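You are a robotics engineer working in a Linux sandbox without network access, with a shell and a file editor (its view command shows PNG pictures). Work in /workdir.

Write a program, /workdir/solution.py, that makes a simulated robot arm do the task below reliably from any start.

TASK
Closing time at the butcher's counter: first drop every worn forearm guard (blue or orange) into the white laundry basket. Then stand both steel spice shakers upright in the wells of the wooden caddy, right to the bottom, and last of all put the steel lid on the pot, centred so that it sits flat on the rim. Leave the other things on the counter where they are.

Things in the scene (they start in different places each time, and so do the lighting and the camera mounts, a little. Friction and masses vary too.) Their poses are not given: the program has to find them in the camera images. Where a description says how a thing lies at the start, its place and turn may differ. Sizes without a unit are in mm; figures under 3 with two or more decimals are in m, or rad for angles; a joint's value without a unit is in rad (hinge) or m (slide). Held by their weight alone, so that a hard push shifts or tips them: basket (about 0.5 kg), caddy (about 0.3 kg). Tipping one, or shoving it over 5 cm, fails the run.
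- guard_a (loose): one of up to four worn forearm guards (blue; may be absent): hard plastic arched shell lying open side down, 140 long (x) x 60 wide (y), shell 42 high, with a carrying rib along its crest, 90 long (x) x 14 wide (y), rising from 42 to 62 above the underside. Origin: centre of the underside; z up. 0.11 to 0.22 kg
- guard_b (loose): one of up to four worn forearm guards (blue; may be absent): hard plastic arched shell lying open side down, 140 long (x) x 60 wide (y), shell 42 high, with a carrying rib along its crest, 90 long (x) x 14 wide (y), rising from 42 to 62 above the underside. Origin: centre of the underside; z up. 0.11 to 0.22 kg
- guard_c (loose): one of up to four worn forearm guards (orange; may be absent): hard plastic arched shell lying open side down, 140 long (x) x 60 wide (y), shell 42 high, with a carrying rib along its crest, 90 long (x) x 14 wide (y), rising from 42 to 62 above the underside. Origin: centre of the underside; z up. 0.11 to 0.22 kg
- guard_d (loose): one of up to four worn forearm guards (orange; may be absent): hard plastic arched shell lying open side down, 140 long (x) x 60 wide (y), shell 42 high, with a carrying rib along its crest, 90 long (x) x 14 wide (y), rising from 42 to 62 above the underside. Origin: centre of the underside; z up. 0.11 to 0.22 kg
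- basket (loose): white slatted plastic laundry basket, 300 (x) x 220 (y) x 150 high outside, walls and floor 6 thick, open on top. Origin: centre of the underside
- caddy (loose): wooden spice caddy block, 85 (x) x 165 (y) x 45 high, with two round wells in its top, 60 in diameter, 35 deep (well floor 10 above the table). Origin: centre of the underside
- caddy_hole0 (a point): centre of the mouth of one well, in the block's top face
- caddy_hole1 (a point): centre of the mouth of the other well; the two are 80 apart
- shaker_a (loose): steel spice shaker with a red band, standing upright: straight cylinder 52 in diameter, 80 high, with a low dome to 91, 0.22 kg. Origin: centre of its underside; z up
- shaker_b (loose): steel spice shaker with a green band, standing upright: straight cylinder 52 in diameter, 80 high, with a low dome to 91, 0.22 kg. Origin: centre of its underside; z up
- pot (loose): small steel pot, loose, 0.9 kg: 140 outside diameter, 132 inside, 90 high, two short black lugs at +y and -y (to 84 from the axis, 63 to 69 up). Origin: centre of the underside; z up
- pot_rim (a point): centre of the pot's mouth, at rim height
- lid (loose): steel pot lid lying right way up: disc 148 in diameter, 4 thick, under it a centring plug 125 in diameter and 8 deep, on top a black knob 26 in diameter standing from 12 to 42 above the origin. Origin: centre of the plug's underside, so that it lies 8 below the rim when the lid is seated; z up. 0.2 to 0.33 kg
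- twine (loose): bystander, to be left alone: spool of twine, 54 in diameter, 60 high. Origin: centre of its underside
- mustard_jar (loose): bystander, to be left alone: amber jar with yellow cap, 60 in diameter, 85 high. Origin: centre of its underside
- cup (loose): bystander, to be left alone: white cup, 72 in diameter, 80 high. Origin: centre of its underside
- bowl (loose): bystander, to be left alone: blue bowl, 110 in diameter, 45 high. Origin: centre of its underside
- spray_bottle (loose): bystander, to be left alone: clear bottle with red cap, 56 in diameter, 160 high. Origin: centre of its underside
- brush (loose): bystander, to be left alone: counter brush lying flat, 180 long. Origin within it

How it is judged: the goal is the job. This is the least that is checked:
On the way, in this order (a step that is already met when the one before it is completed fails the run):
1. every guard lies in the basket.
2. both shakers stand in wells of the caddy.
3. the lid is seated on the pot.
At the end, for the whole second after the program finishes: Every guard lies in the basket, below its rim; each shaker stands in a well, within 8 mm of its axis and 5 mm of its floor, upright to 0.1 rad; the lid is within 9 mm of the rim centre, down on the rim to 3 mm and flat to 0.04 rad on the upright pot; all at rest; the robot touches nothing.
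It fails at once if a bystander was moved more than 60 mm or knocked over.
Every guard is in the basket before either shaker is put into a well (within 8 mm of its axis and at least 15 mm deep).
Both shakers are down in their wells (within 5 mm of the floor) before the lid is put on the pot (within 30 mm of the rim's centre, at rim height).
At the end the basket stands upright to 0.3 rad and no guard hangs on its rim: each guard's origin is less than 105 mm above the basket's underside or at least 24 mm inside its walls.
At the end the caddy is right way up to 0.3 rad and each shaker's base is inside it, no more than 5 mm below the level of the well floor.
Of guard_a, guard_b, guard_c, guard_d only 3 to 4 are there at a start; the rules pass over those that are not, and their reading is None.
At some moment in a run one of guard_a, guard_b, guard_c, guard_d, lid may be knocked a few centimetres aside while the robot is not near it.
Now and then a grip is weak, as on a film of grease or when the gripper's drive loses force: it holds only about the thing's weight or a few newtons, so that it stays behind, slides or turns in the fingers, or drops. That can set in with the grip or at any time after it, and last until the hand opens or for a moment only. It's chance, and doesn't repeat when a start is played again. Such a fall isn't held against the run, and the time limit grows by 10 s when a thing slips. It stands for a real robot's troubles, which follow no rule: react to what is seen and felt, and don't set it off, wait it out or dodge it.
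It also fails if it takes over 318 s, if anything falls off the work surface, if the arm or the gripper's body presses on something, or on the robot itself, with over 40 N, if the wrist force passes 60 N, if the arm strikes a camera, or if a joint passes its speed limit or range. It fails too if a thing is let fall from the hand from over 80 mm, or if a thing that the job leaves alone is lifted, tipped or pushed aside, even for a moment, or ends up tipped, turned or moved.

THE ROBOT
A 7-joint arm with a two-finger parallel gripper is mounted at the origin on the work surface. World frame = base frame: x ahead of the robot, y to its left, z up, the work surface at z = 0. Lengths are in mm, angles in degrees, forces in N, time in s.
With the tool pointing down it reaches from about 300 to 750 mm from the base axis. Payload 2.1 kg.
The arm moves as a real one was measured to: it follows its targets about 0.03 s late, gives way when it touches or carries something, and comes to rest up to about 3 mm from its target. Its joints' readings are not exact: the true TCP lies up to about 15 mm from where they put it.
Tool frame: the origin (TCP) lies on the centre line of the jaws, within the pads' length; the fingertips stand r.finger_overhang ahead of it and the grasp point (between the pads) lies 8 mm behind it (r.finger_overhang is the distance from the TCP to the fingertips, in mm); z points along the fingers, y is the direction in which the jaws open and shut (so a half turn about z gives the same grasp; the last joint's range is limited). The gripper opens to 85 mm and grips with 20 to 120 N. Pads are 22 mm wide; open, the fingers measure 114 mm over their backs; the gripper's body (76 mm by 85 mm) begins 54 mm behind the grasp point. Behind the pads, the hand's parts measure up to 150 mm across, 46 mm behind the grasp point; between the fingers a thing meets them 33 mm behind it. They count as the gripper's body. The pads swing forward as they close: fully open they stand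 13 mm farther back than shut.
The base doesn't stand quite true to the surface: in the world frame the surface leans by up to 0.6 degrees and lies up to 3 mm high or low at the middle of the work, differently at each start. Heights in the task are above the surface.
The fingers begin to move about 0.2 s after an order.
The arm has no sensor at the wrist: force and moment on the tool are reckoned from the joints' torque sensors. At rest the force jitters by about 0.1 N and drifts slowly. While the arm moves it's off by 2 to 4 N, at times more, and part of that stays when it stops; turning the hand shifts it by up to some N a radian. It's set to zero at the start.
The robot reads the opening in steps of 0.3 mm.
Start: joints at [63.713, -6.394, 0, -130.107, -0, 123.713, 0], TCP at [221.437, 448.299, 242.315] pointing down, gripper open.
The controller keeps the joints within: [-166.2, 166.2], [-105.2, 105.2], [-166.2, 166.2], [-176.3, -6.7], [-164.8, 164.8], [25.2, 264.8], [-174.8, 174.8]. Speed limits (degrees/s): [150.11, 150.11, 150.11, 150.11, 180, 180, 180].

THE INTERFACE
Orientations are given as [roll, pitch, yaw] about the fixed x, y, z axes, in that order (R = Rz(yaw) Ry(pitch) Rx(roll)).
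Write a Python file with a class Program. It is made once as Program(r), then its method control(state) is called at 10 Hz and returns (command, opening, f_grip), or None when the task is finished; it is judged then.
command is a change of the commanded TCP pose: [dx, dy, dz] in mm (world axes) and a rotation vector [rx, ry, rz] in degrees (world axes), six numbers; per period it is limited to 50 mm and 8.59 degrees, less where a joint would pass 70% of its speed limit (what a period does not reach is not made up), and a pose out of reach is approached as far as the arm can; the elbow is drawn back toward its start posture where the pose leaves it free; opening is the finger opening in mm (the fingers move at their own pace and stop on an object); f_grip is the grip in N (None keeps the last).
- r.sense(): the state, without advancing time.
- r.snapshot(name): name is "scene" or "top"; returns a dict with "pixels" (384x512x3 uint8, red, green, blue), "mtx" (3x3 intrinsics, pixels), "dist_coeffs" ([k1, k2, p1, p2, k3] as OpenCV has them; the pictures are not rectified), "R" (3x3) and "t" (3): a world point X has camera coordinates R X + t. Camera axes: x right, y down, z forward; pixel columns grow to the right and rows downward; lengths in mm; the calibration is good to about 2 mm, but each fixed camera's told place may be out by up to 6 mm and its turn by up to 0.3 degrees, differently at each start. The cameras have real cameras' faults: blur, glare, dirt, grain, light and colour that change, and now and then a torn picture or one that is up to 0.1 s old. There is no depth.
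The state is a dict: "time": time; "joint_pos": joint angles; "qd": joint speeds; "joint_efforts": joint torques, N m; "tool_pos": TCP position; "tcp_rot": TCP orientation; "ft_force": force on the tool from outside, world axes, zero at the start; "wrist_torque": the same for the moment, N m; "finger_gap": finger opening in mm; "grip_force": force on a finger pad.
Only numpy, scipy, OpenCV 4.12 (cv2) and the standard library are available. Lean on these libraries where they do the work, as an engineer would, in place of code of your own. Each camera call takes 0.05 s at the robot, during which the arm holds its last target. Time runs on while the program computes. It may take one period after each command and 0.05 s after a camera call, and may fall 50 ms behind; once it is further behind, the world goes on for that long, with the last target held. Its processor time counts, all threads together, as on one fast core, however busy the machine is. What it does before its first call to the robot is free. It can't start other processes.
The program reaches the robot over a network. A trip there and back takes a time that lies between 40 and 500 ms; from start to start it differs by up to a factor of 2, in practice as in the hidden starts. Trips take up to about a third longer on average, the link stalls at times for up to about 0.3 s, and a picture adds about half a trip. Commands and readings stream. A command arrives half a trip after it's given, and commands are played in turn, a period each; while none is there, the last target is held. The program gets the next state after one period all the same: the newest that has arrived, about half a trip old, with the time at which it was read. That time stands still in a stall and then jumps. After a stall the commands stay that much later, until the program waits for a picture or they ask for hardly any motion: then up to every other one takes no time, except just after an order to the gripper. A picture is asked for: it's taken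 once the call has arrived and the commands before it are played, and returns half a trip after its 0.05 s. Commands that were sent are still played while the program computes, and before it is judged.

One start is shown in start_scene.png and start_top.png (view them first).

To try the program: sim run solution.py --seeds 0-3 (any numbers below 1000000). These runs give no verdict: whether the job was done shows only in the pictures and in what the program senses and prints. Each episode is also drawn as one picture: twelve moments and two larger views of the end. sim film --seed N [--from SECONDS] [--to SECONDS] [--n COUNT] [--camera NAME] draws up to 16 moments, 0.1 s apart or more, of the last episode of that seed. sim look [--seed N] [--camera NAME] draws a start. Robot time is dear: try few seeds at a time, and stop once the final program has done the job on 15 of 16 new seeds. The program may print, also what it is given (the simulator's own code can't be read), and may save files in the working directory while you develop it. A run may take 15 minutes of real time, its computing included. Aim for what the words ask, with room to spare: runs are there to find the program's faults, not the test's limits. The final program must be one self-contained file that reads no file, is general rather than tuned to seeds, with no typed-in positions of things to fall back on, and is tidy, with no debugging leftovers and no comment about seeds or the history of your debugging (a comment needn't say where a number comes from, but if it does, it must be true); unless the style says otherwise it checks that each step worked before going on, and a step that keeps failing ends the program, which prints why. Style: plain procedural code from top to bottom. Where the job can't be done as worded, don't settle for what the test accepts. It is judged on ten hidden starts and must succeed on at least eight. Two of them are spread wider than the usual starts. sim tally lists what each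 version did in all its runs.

View /workdir/start_scene.png

View /workdir/start_top.png

```bash
cd /workdir; ls -la; sim --help; nproc; python3 -c "import cv2,scipy,numpy;print(cv2.__version__,scipy.__version__,numpy.__version__)"
```

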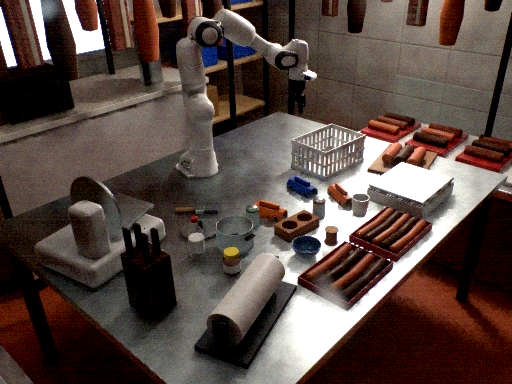

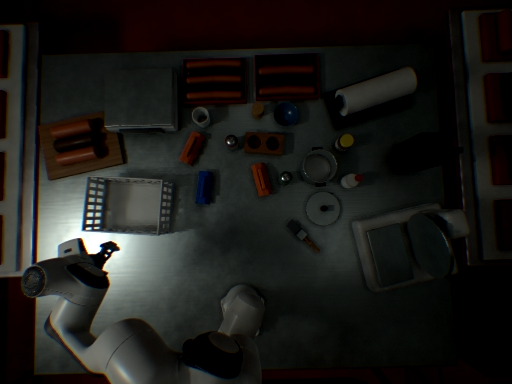

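```text
total 564
drwxr-xr-x  3 agent agent   4096 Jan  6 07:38 .
drwxr-xr-x 23 root  root    4096 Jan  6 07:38 ..
drwxr-xr-x  2 agent agent   4096 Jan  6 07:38 pics
-rw-r--r--  1 agent agent 365394 Jan  1  1970 start_scene.png
-rw-r--r--  1 agent agent 195689 Jan  1  1970 start_top.png
usage: sim [-h] {run,look,film,tally} ...

positional arguments:
  {run,look,film,tally}

options:
  -h, --help            show this help message and exit
4
4.12.0 1.16.1 2.3.5
```

```bash
cd /workdir; for c in run look film tally; do sim $c --help; done; ls pics; python3 -c "
import cv2,numpy as np
a=cv2.imread('start_top.png');b=cv2.imread('start_scene.png')
g=(255*(a/255.)**0.5).astype('uint8')
cv2.imwrite('/tmp/a.png',cv2.resize(g[60:290,70:400],None,fx=4,fy=4,interpolation=cv2.INTER_CUBIC))
cv2.imwrite('/tmp/b.png',cv2.resize(b[100:300,150:440],None,fx=4.5,fy=4.5,interpolation=cv2.INTER_CUBIC))"
```

View /tmp/a.png

View /tmp/b.png

```text
usage: sim run [-h] [--seeds SEEDS] [--film] program

positional arguments:
  program

options:
  -h, --help     show this help message and exit
  --seeds SEEDS
  --film
usage: sim look [-h] [--seed SEED] [--camera CAMERA]

options:
  -h, --help       show this help message and exit
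  --seed SEED
  --camera CAMERA
usage: sim film [-h] [--seed SEED] [--from START] [--to STOP] [--n N]
                [--camera CAMERA]

options:
  -h, --help       show this help message and exit
  --seed SEED
  --from START
  --to STOP
  --n N
  --camera CAMERA
usage: sim tally [-h] [program]

positional arguments:
  program

options:
  -h, --help  show this help message and exit
```

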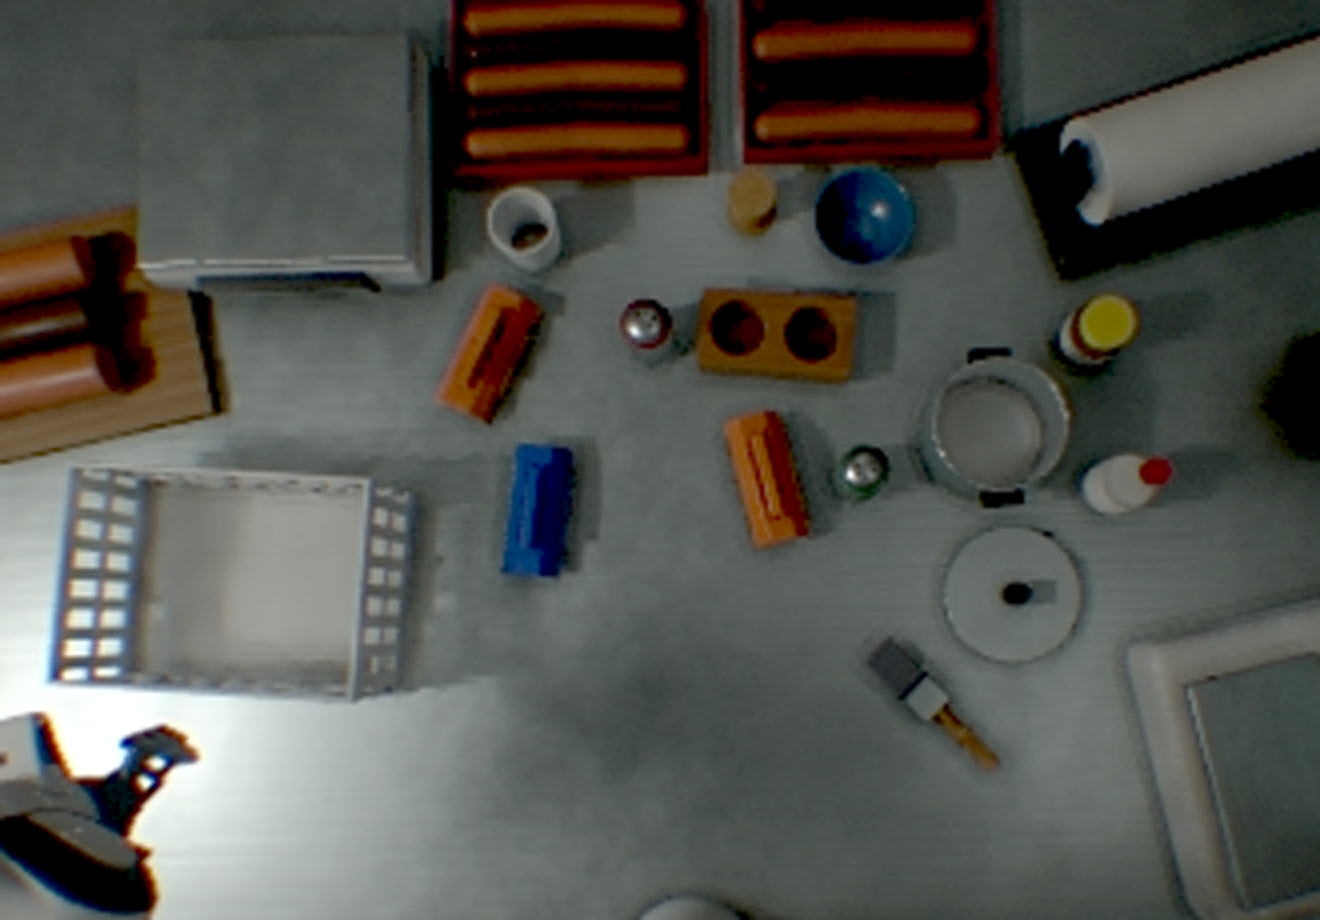

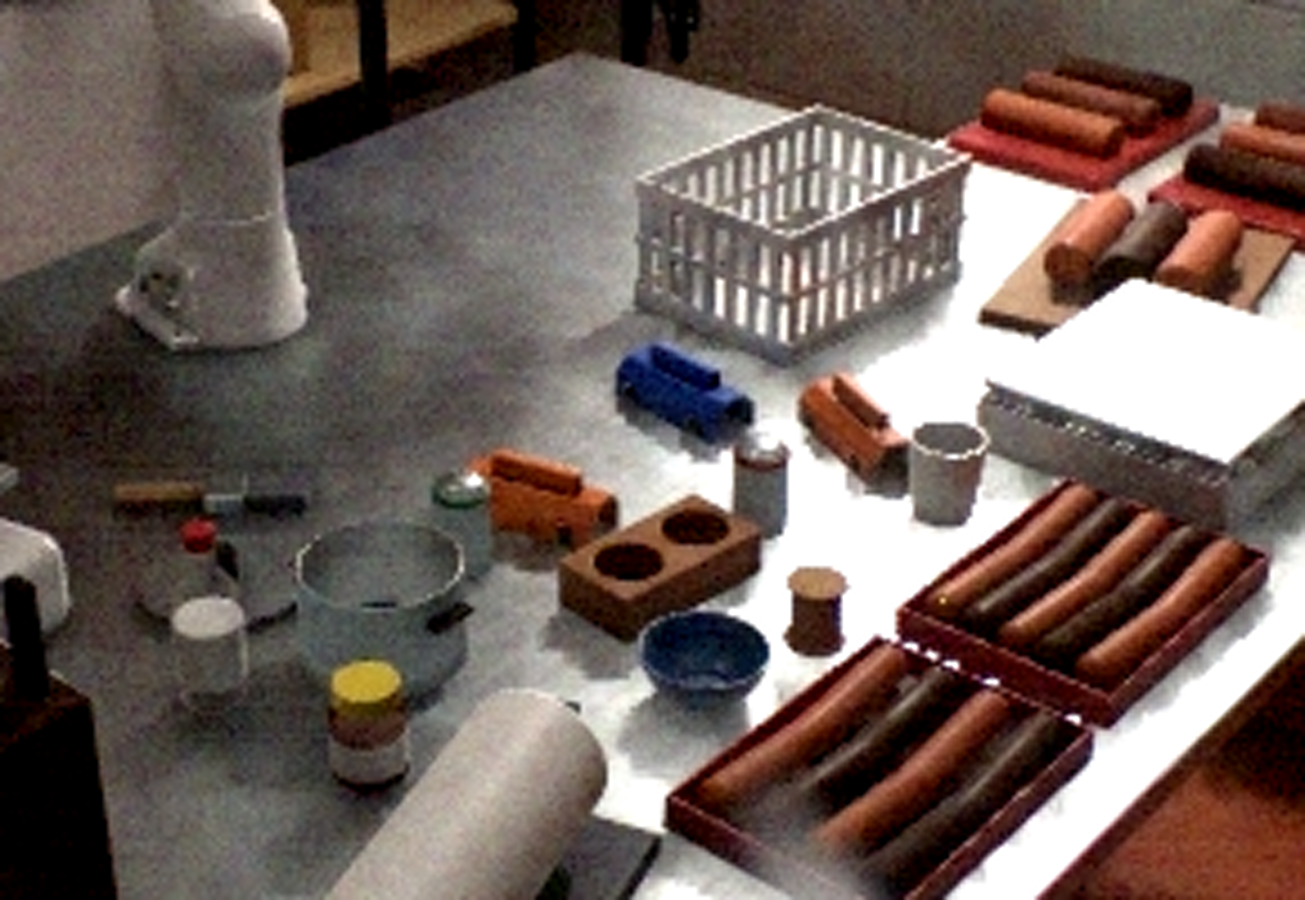

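```bash
mkdir -p /workdir/dev/data; cd /workdir; cat > dev/cap.py <<'E'
import numpy as np, pickle, time, os
class Program:
    def __init__(s, r):
        s.r=r
    def control(s, st):
        r=s.r
        print(st, r.finger_overhang, [a for a in dir(r) if not a.startswith('_')])
        out={'top':[], 'scene':[]}
        for k in range(4):
            for n in out:
                out[n].append(r.snapshot(n))
        print(r.sense()['time'])
        for n in out:
            d=out[n][0]; print(n,{k:np.round(v,4).tolist() for k,v in d.items() if k!='pixels'})
        pickle.dump(out,open('/workdir/dev/data/cap_%d.pkl'%int(time.time()*1000),'wb'))
        return None
E
time sim run dev/cap.py --seeds 0-1; ls dev/data pics
```

```text
seed 0: ran (3.23 s)
  peaks (forces smoothed over 0.04 s; joint_speed as a share of its limit): {'wrist_N': 0.04, 'joint_speed': 0.0}
  printed:
    {'time': 0.0, 'joint_pos': array([ 6.37019933e+01, -6.43797062e+00,  1.05844439e-04, -1.30242763e+02,
           -3.74181193e-03,  1.23737593e+02,  1.10870870e-04]), 'qd': array([-0.13194583, -0.07035344, -0.10320184, -0.00367423,  0.07325809,
            0.18690947,  0.02108852]), 'joint_efforts': array([ 3.43346371e-03, -2.73177989e+01, -9.96730146e-02,  2.35664055e+01,
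            6.60481833e-01,  2.57735675e+00,  9.91874201e-02]), 'tool_pos': array([221.18021133, 447.53955698, 241.66291786]), 'tcp_rot': array([1.79996879e+02, 6.71991518e-02, 6.37040658e+01]), 'ft_force': array([0., 0., 0.]), 'wrist_torque': array([-0.00225132, -0.00145624, -0.00338634]), 'grip_force': 0.0, 'finger_gap': 85.39999999999999} 11.0 ['PlanningError', 'finger_overhang', 'sense', 'snapshot']
    1.875
    top {'mtx': [[279.3707, 0.0, 253.7987], [0.0, 279.3707, 196.044], [0.0, 0.0, 1.0]], 'dist_coeffs': [0.0, 0.0, 0.0, 0.0, 0.0], 'R': [[0.0111, -0.9999, -0.006], [-0.9948, -0.0104, -0.1016], [0.1015, 0.0071, -0.9948]], 't': [-60.6704, 465.3545, 1191.9876]}
    scene {'mtx': [[483.6, 0.0, 265.66], [0.0, 483.6, 191.1], [0.0, 0.0, 1.0]], 'dist_coeffs': [0.0327, 0.0, 0.0, 0.0, 0.0], 'R': [[0.7316, 0.6817, 0.0087], [0.3232, -0.3356, -0.8848], [-0.6002, 0.6502, -0.4658]], 't': [-291.4111, -92.7853, 2401.6873]}
seed 1: ran (2.93 s)
  peaks (forces smoothed over 0.04 s; joint_speed as a share of its limit): {'wrist_N': 0.03, 'joint_speed': 0.0}
  printed:
    {'time': 0.0, 'joint_pos': array([ 6.37034788e+01, -6.43786848e+00,  2.68576014e-05, -1.30242879e+02,
           -3.77800711e-03,  1.23737865e+02, -2.75646573e-05]), 'qd': array([-0.11273429,  0.0076227 ,  0.15362921,  0.1130157 ,  0.08593984,
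            0.09055023,  0.05685585]), 'joint_efforts': array([ -0.13410763, -27.06858277,  -0.24338193,  23.66638127,
             0.67682073,   2.60218437,   0.10032375]), 'tool_pos': array([221.16943018, 447.54519218, 241.66152652]), 'tcp_rot': array([1.79996858e+02, 6.71456389e-02, 6.37056313e+01]), 'ft_force': array([0., 0., 0.]), 'wrist_torque': array([ 0.00334167, -0.0076456 ,  0.00226203]), 'grip_force': 0.0, 'finger_gap': 85.39999999999999} 11.0 ['PlanningError', 'finger_overhang', 'sense', 'snapshot']
    1.5833
    top {'mtx': [[279.3707, 0.0, 253.7987], [0.0, 279.3707, 196.044], [0.0, 0.0, 1.0]], 'dist_coeffs': [0.0, 0.0, 0.0, 0.0, 0.0], 'R': [[0.0145, -0.9996, 0.026], [-0.9952, -0.0169, -0.0966], [0.097, -0.0245, -0.995]], 't': [-72.6893, 466.6026, 1171.6744]}
    scene {'mtx': [[483.6, 0.0, 265.66], [0.0, 483.6, 191.1], [0.0, 0.0, 1.0]], 'dist_coeffs': [0.0327, 0.0, 0.0, 0.0, 0.0], 'R': [[0.7436, 0.6682, -0.0236], [0.3057, -0.3712, -0.8768], [-0.5946, 0.6448, -0.4803]], 't': [-309.6641, -112.5278, 2375.9039]}
2 run
dev/data:
cap_1799221120954.pkl
cap_1799221121149.pkl

pics:

real	0m5.151s
user	0m0.021s
sys	0m0.003s
```

```bash
cd /workdir; sed -i '/print(/d' dev/cap.py; sed -i 's/            d=out.*//' dev/cap.py; python3 - <<'E'
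s=open('dev/cap.py').read()
s=s.replace("        for n in out:\n        pickle","        pickle")
open('dev/cap.py','w').write(s)
E
cat dev/cap.py; sim run dev/cap.py --seeds 2-23 | grep -v peaks | tr '\n' ' '; ls pics; sim look --seed 3 --camera top; ls pics
```

```text
import numpy as np, pickle, time, os
class Program:
    def __init__(s, r):
        s.r=r
    def control(s, st):
        r=s.r
        out={'top':[], 'scene':[]}
        for k in range(4):
            for n in out:
                out[n].append(r.snapshot(n))
        pickle.dump(out,open('/workdir/dev/data/cap_%d.pkl'%int(time.time()*1000),'wb'))
        return None
seed 2: ran (3.07 s) seed 3: ran (3.23 s) seed 4: ran (2.83 s) seed 5: ran (3.81 s) seed 6: ran (3.22 s) seed 7: ran (3.71 s) seed 8: ran (3.21 s) seed 9: ran (2.68 s) seed 10: ran (2.96 s) seed 11: ran (2.78 s) seed 12: ran (3.61 s) seed 13: ran (2.76 s) seed 14: ran (3.55 s) seed 15: ran (3.36 s) seed 16: ran (3.33 s) seed 17: ran (3.08 s) seed 18: ran (3.24 s) seed 19: ran (3.6 s) seed 20: ran (3.27 s) seed 21: ran (3.35 s) seed 22: ran (3.01 s) seed 23: ran (2.79 s) 22 run picture: /workdir/pics/look_1.png
look_1.png
```

```bash
cd /workdir/dev; i=0; for f in $(ls data/cap_*.pkl); do mv $f data/s$i.pkl; i=$((i+1)); done
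cat > view.py <<'E'
import pickle,cv2,numpy as np,sys
def load(i): return pickle.load(open('/workdir/dev/data/s%s.pkl'%i,'rb'))
if __name__=='__main__':
  for k in range(4):
    ims=[]
    for i in range(6*k,6*k+6):
        d=load(i)
        a=np.mean([x['pixels'] for x in d['top']],0)
        g=(255*(a/255.)**0.55).astype('uint8')[50:310,50:430,::-1]
        g=cv2.resize(g,None,fx=2,fy=2,interpolation=cv2.INTER_CUBIC)
        cv2.putText(g,str(i),(5,25),0,1,(0,255,255),2)
        ims.append(g)
    cv2.imwrite('/tmp/m%d.png'%k,np.vstack([np.hstack(ims[j:j+2]) for j in (0,2,4)]))
E
python3 view.py
```

View /tmp/m0.png

View /tmp/m1.png

View /tmp/m2.png

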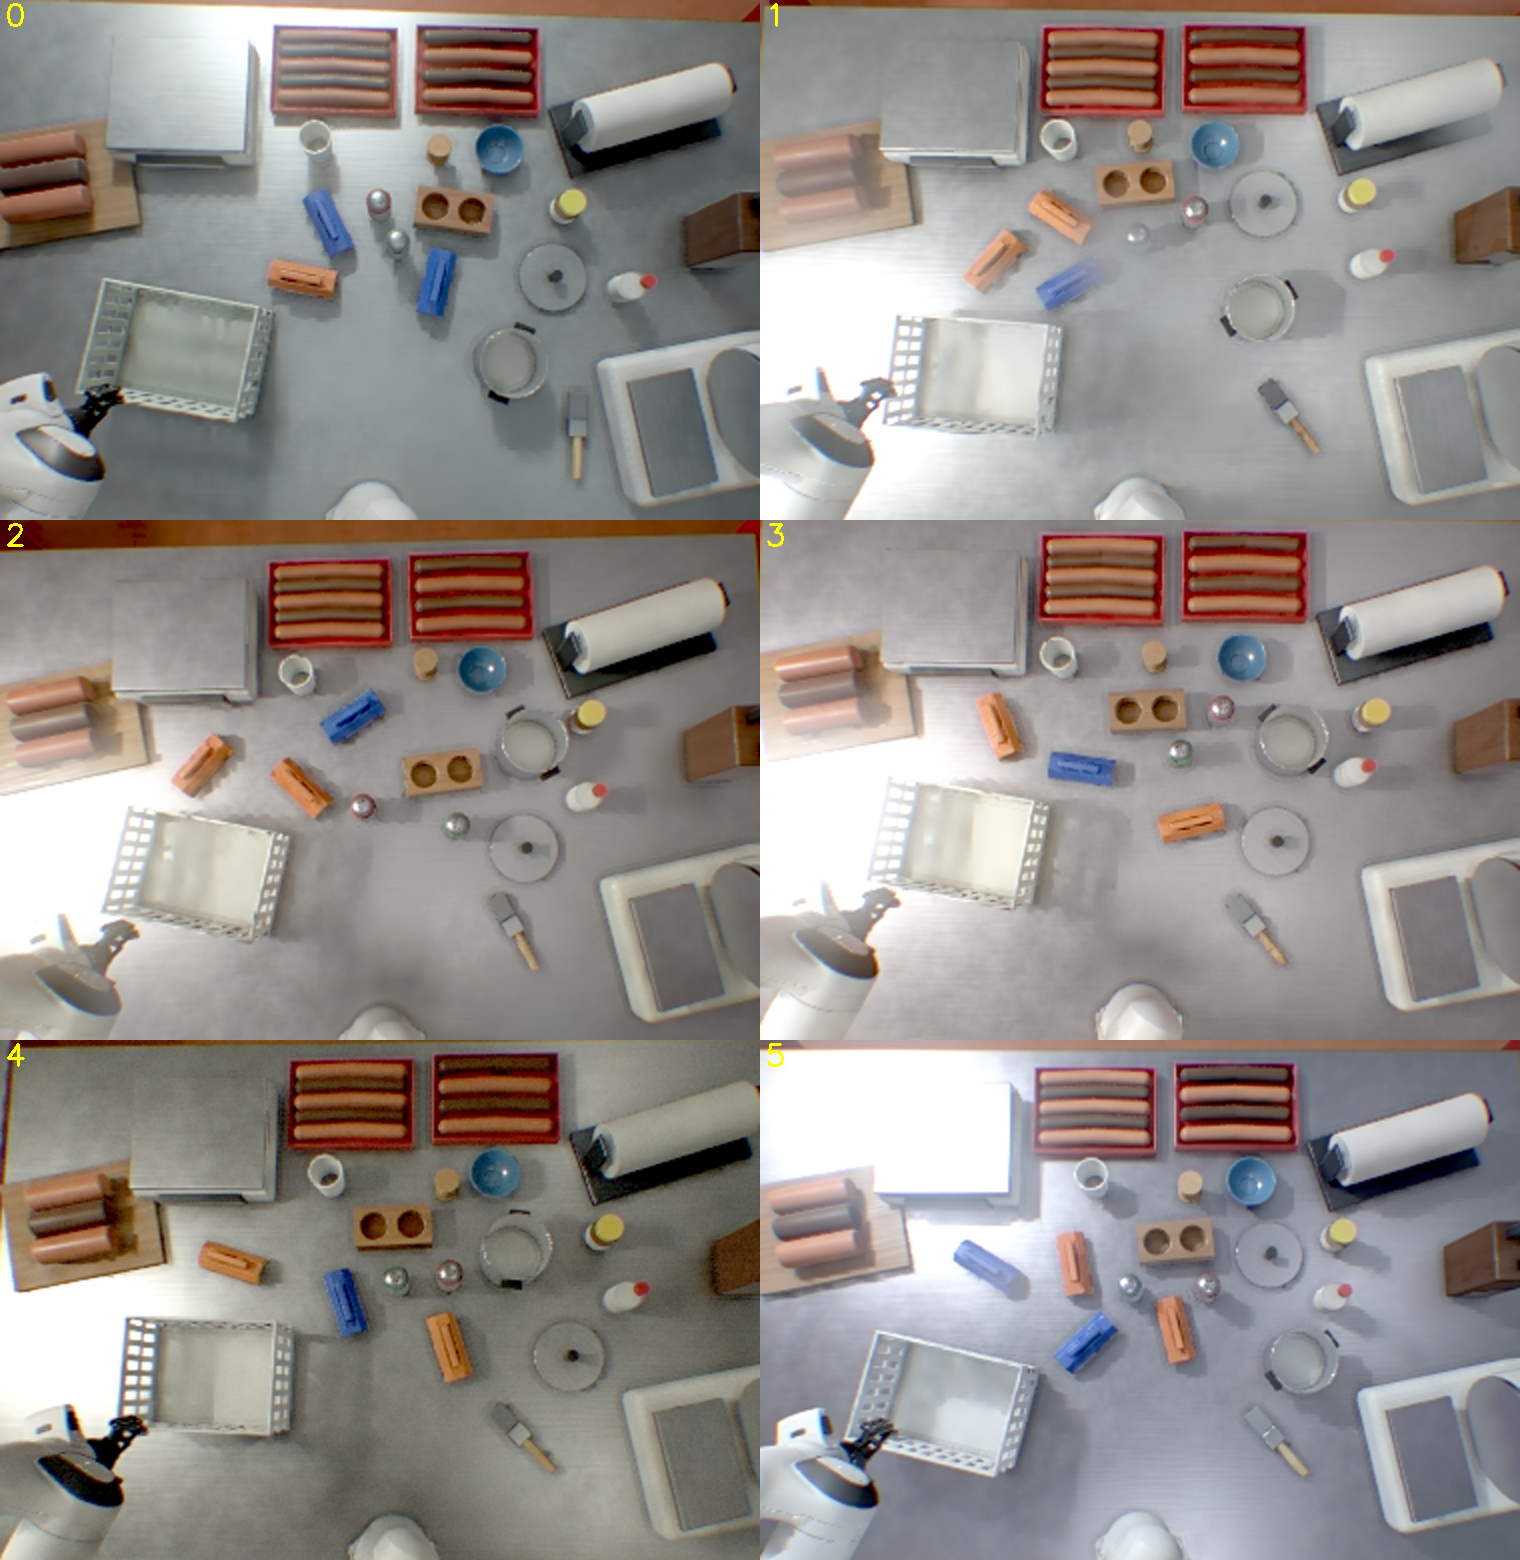

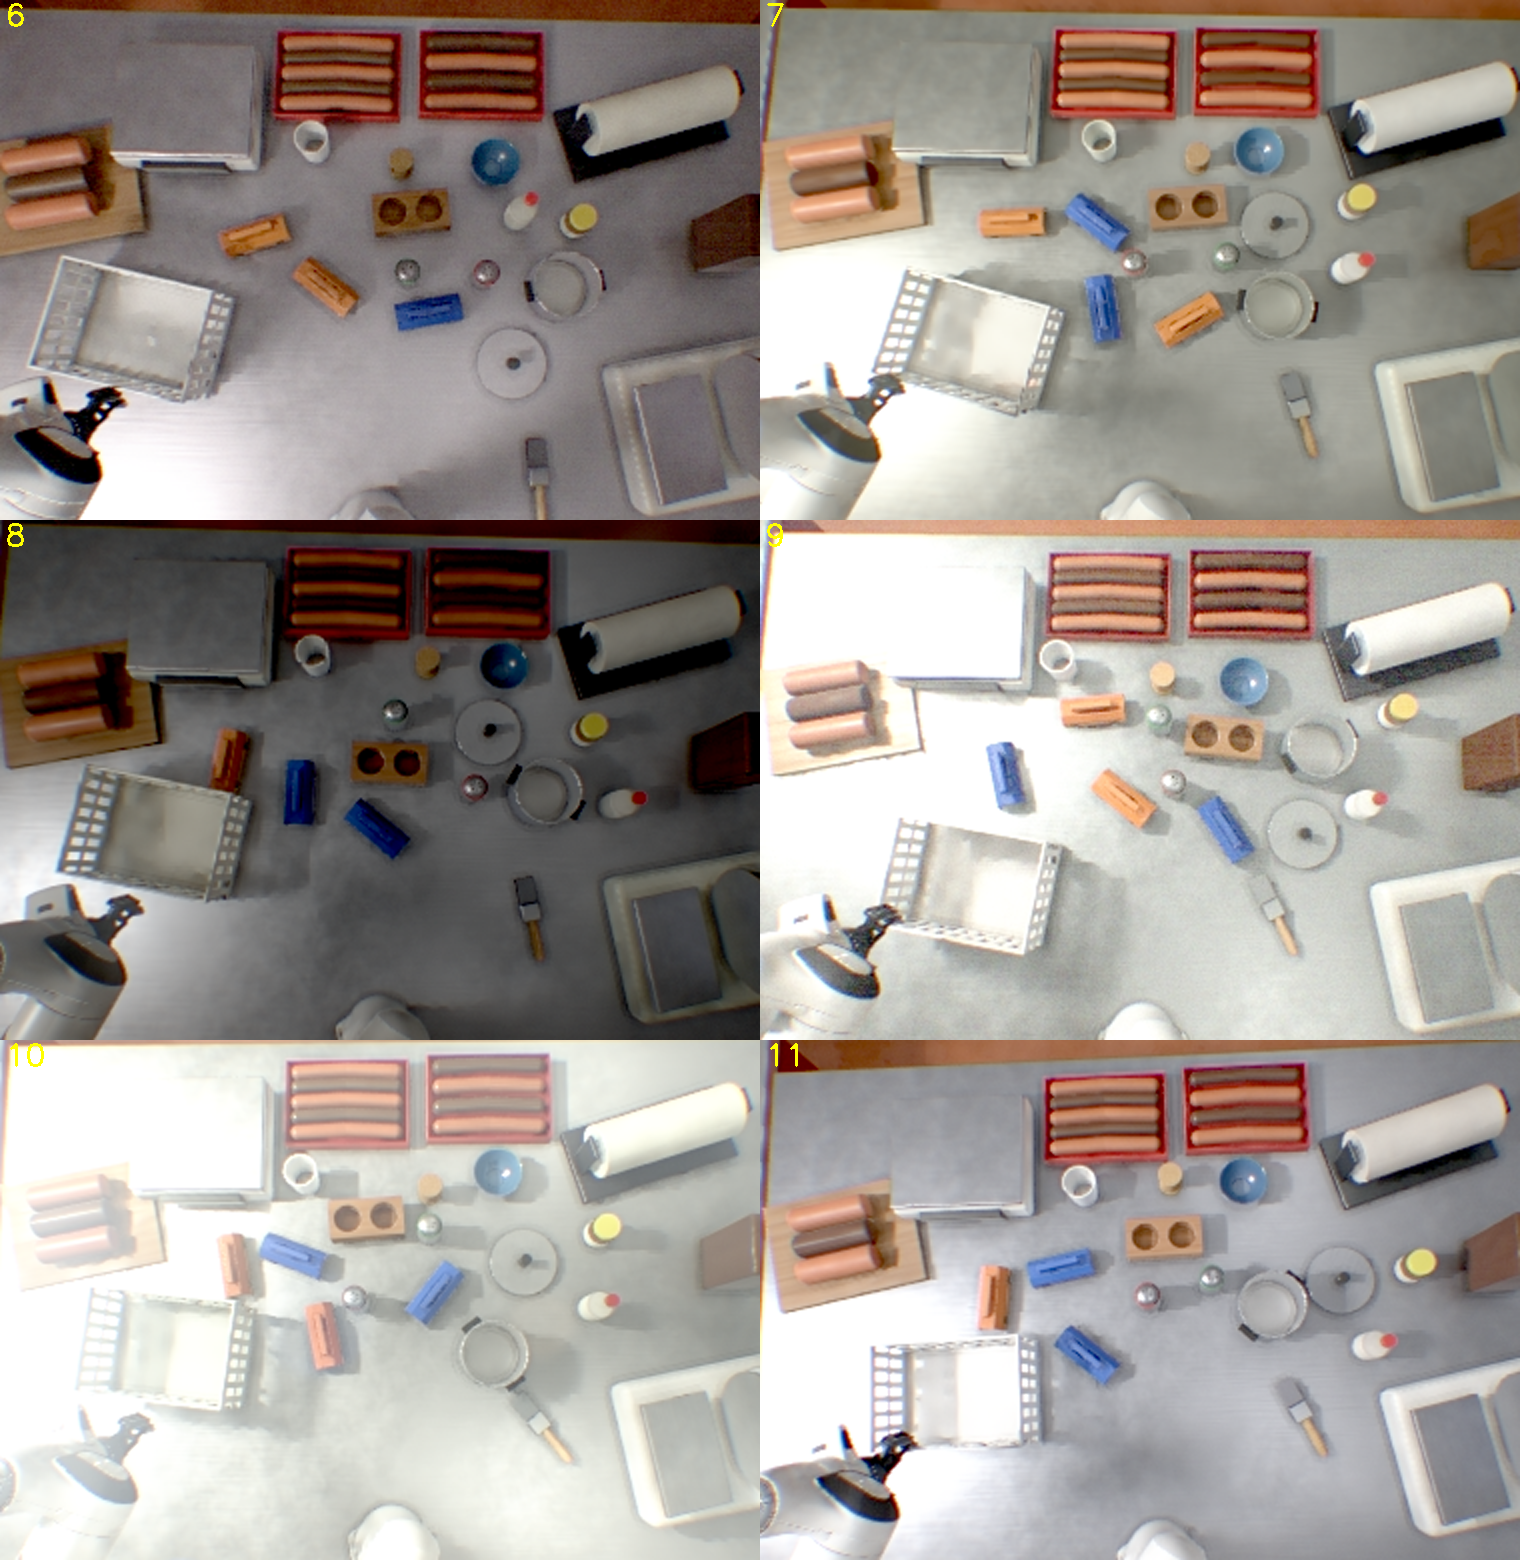

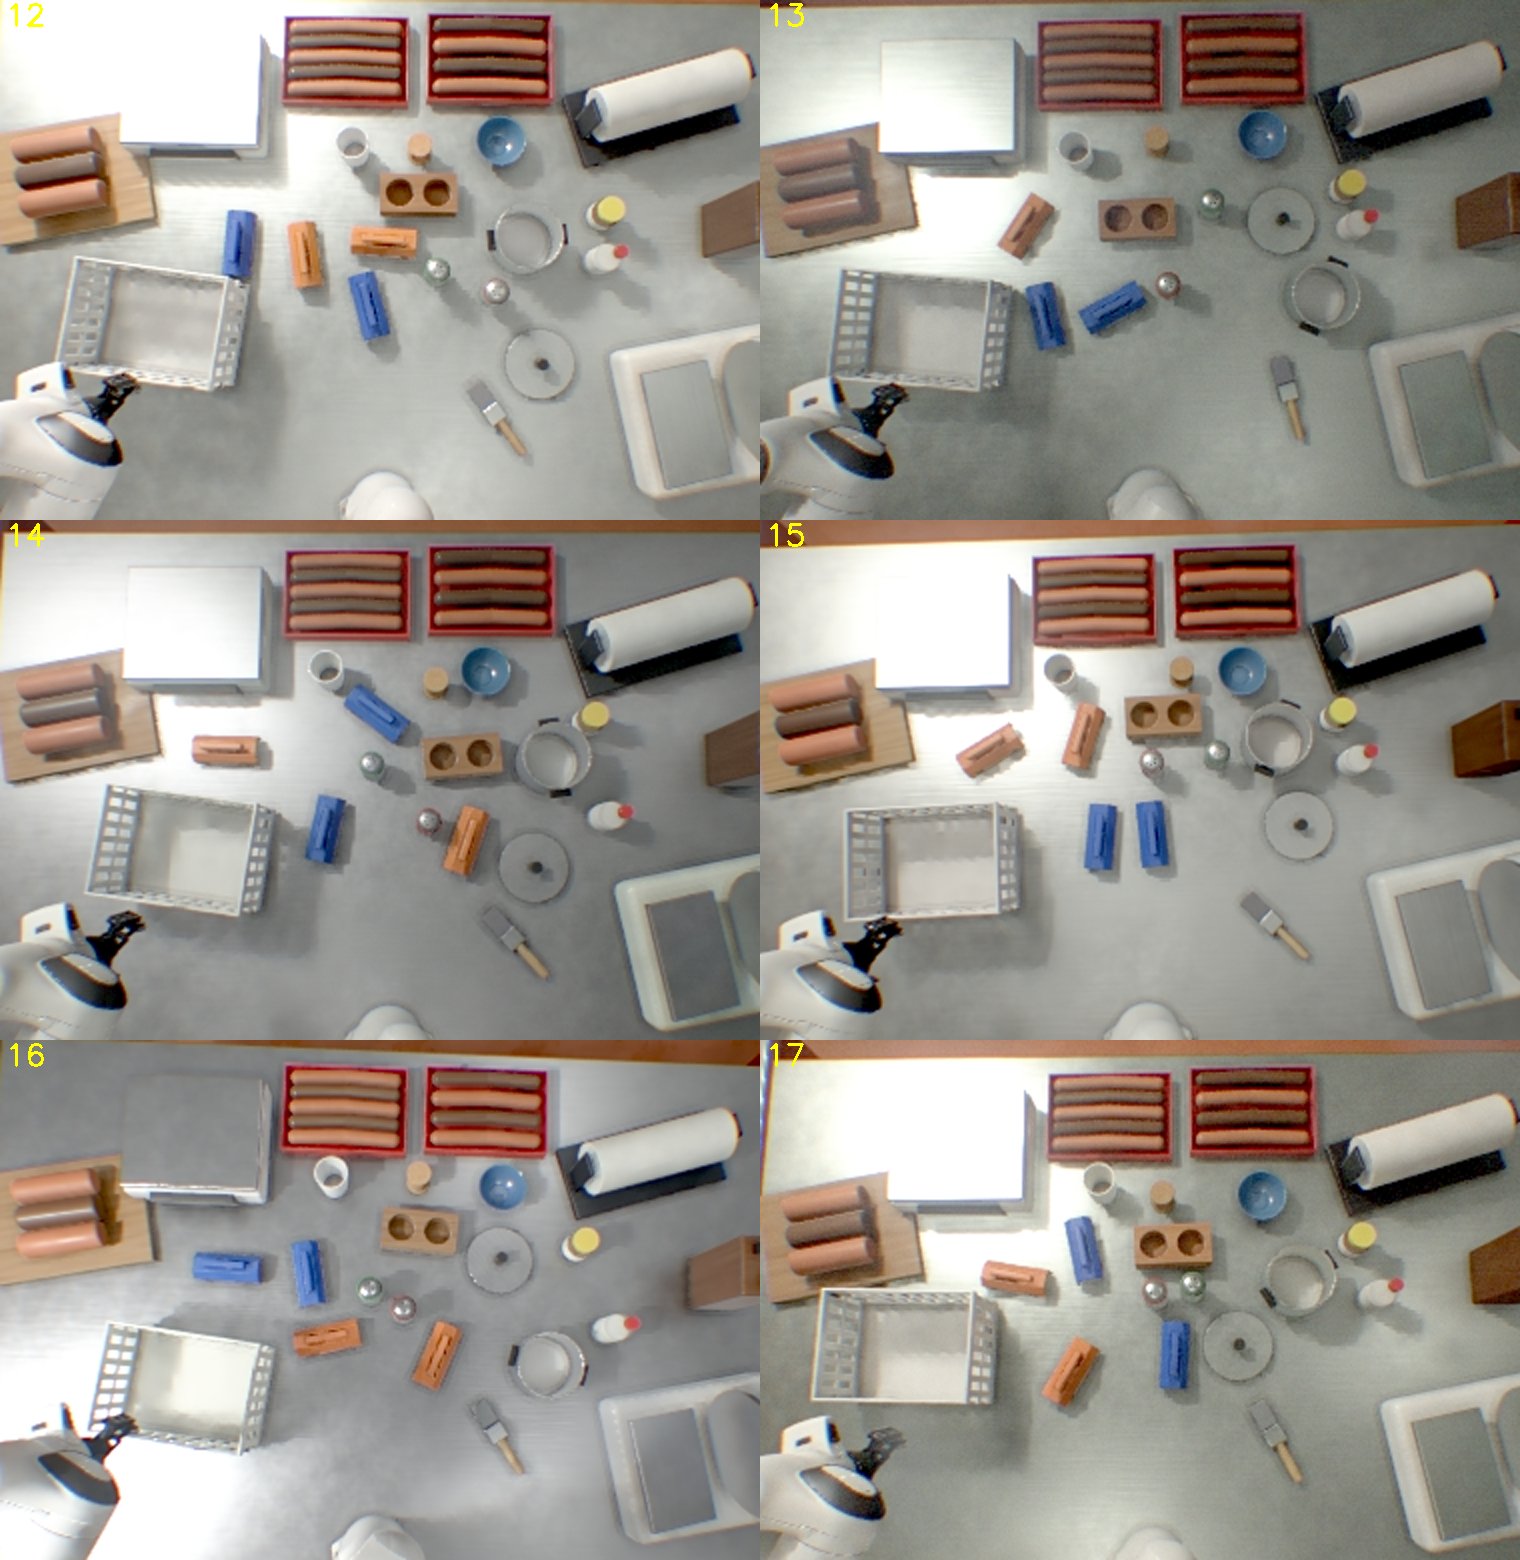

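```bash
cd /workdir/dev; python3 - <<'E'
from view import *
for k in range(2):
    ims=[]
    for i in range(8*k,8*k+8):
        d=load(i)
        a=np.mean([x['pixels'] for x in d['scene']],0)
        g=(255*(a/255.)**0.8).astype('uint8')[115:275,150:410,::-1]
        g=cv2.resize(g,None,fx=3,fy=3,interpolation=cv2.INTER_CUBIC)
        cv2.putText(g,str(i),(5,25),0,1,(0,255,255),2)
        ims.append(g)
    cv2.imwrite('/tmp/n%d.png'%k,np.vstack([np.hstack(ims[j:j+2]) for j in (0,2,4,6)]))
for i in range(6):
    d=load(i)
    for n in d:
        P=[x['pixels'].astype(np.float32) for x in d[n]]
        print(i,n,np.round(-d[n][0]['R'].T@d[n][0]['t']),[round(float(p.mean()),1) for p in P],[round(float((p-P[0]).std()),1) for p in P],[np.round(cv2.phaseCorrelate(P[0].mean(2),p.mean(2))[0],2).tolist() for p in P[1:]], np.abs(d[n][0]['t']-d[n][1]['t']).max())
E
```

View /tmp/n0.png

View /tmp/m3.png

```text
0 top [ 352.  -36. 1213.] [68.4, 67.6, 65.1, 67.6] [0.0, 1.0, 1.8, 1.0] [[-0.01, -0.0], [-0.01, -0.01], [-0.01, -0.0]] 0.0
0 scene [ 1677. -1367.  1035.] [126.8, 125.9, 127.5, 128.5] [0.0, 4.7, 6.6, 5.0] [[0.0, 0.01], [0.0, 0.0], [-0.0, -0.0]] 0.0
1 top [ 343.  -64. 1233.] [99.6, 99.6, 99.6, 97.9] [0.0, 0.8, 0.8, 1.2] [[-0.0, 0.0], [0.0, -0.0], [0.0, -0.0]] 0.0
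1 scene [ 1685. -1394.  1039.] [79.7, 84.7, 89.9, 88.4] [0.0, 18.0, 18.4, 17.3] [[-0.01, -0.0], [-0.01, 0.01], [-0.01, 0.0]] 0.0
2 top [ 366.  -64. 1239.] [76.2, 76.1, 72.6, 76.0] [0.0, 1.0, 6.7, 1.9] [[-0.0, -0.0], [-0.01, 0.0], [-0.0, -0.0]] 0.0
2 scene [ 1704. -1370.  1032.] [74.1, 72.6, 69.4, 67.4] [0.0, 1.4, 3.4, 9.9] [[0.0, -0.0], [0.0, -0.0], [-0.0, 0.0]] 0.0
3 top [ 356.  -73. 1243.] [89.8, 94.6, 94.6, 94.2] [0.0, 3.1, 3.1, 3.0] [[0.01, 0.0], [0.0, -0.0], [-0.0, -0.01]] 0.0
3 scene [ 1664. -1365.  1045.] [110.6, 109.2, 108.4, 109.9] [0.0, 3.3, 5.3, 1.7] [[0.0, -0.0], [0.0, -0.0], [0.0, -0.0]] 0.0
4 top [ 337.  -74. 1212.] [61.7, 59.8, 61.4, 60.5] [0.0, 5.1, 6.4, 5.2] [[-0.02, -0.0], [-0.01, -0.01], [-0.0, -0.0]] 0.0
4 scene [ 1655. -1369.  1031.] [80.4, 80.0, 80.2, 79.8] [0.0, 2.7, 2.6, 3.0] [[-0.0, -0.0], [0.0, -0.0], [0.0, -0.0]] 0.0
5 top [ 346.  -68. 1242.] [98.7, 97.3, 95.6, 97.3] [0.0, 1.1, 1.6, 1.1] [[-0.0, -0.0], [0.0, -0.0], [-0.0, -0.0]] 0.0
5 scene [ 1697. -1376.  1028.] [123.7, 122.4, 122.5, 122.9] [0.0, 13.9, 13.5, 13.5] [[0.01, -0.0], [-0.0, -0.01], [0.01, -0.02]] 0.0
```

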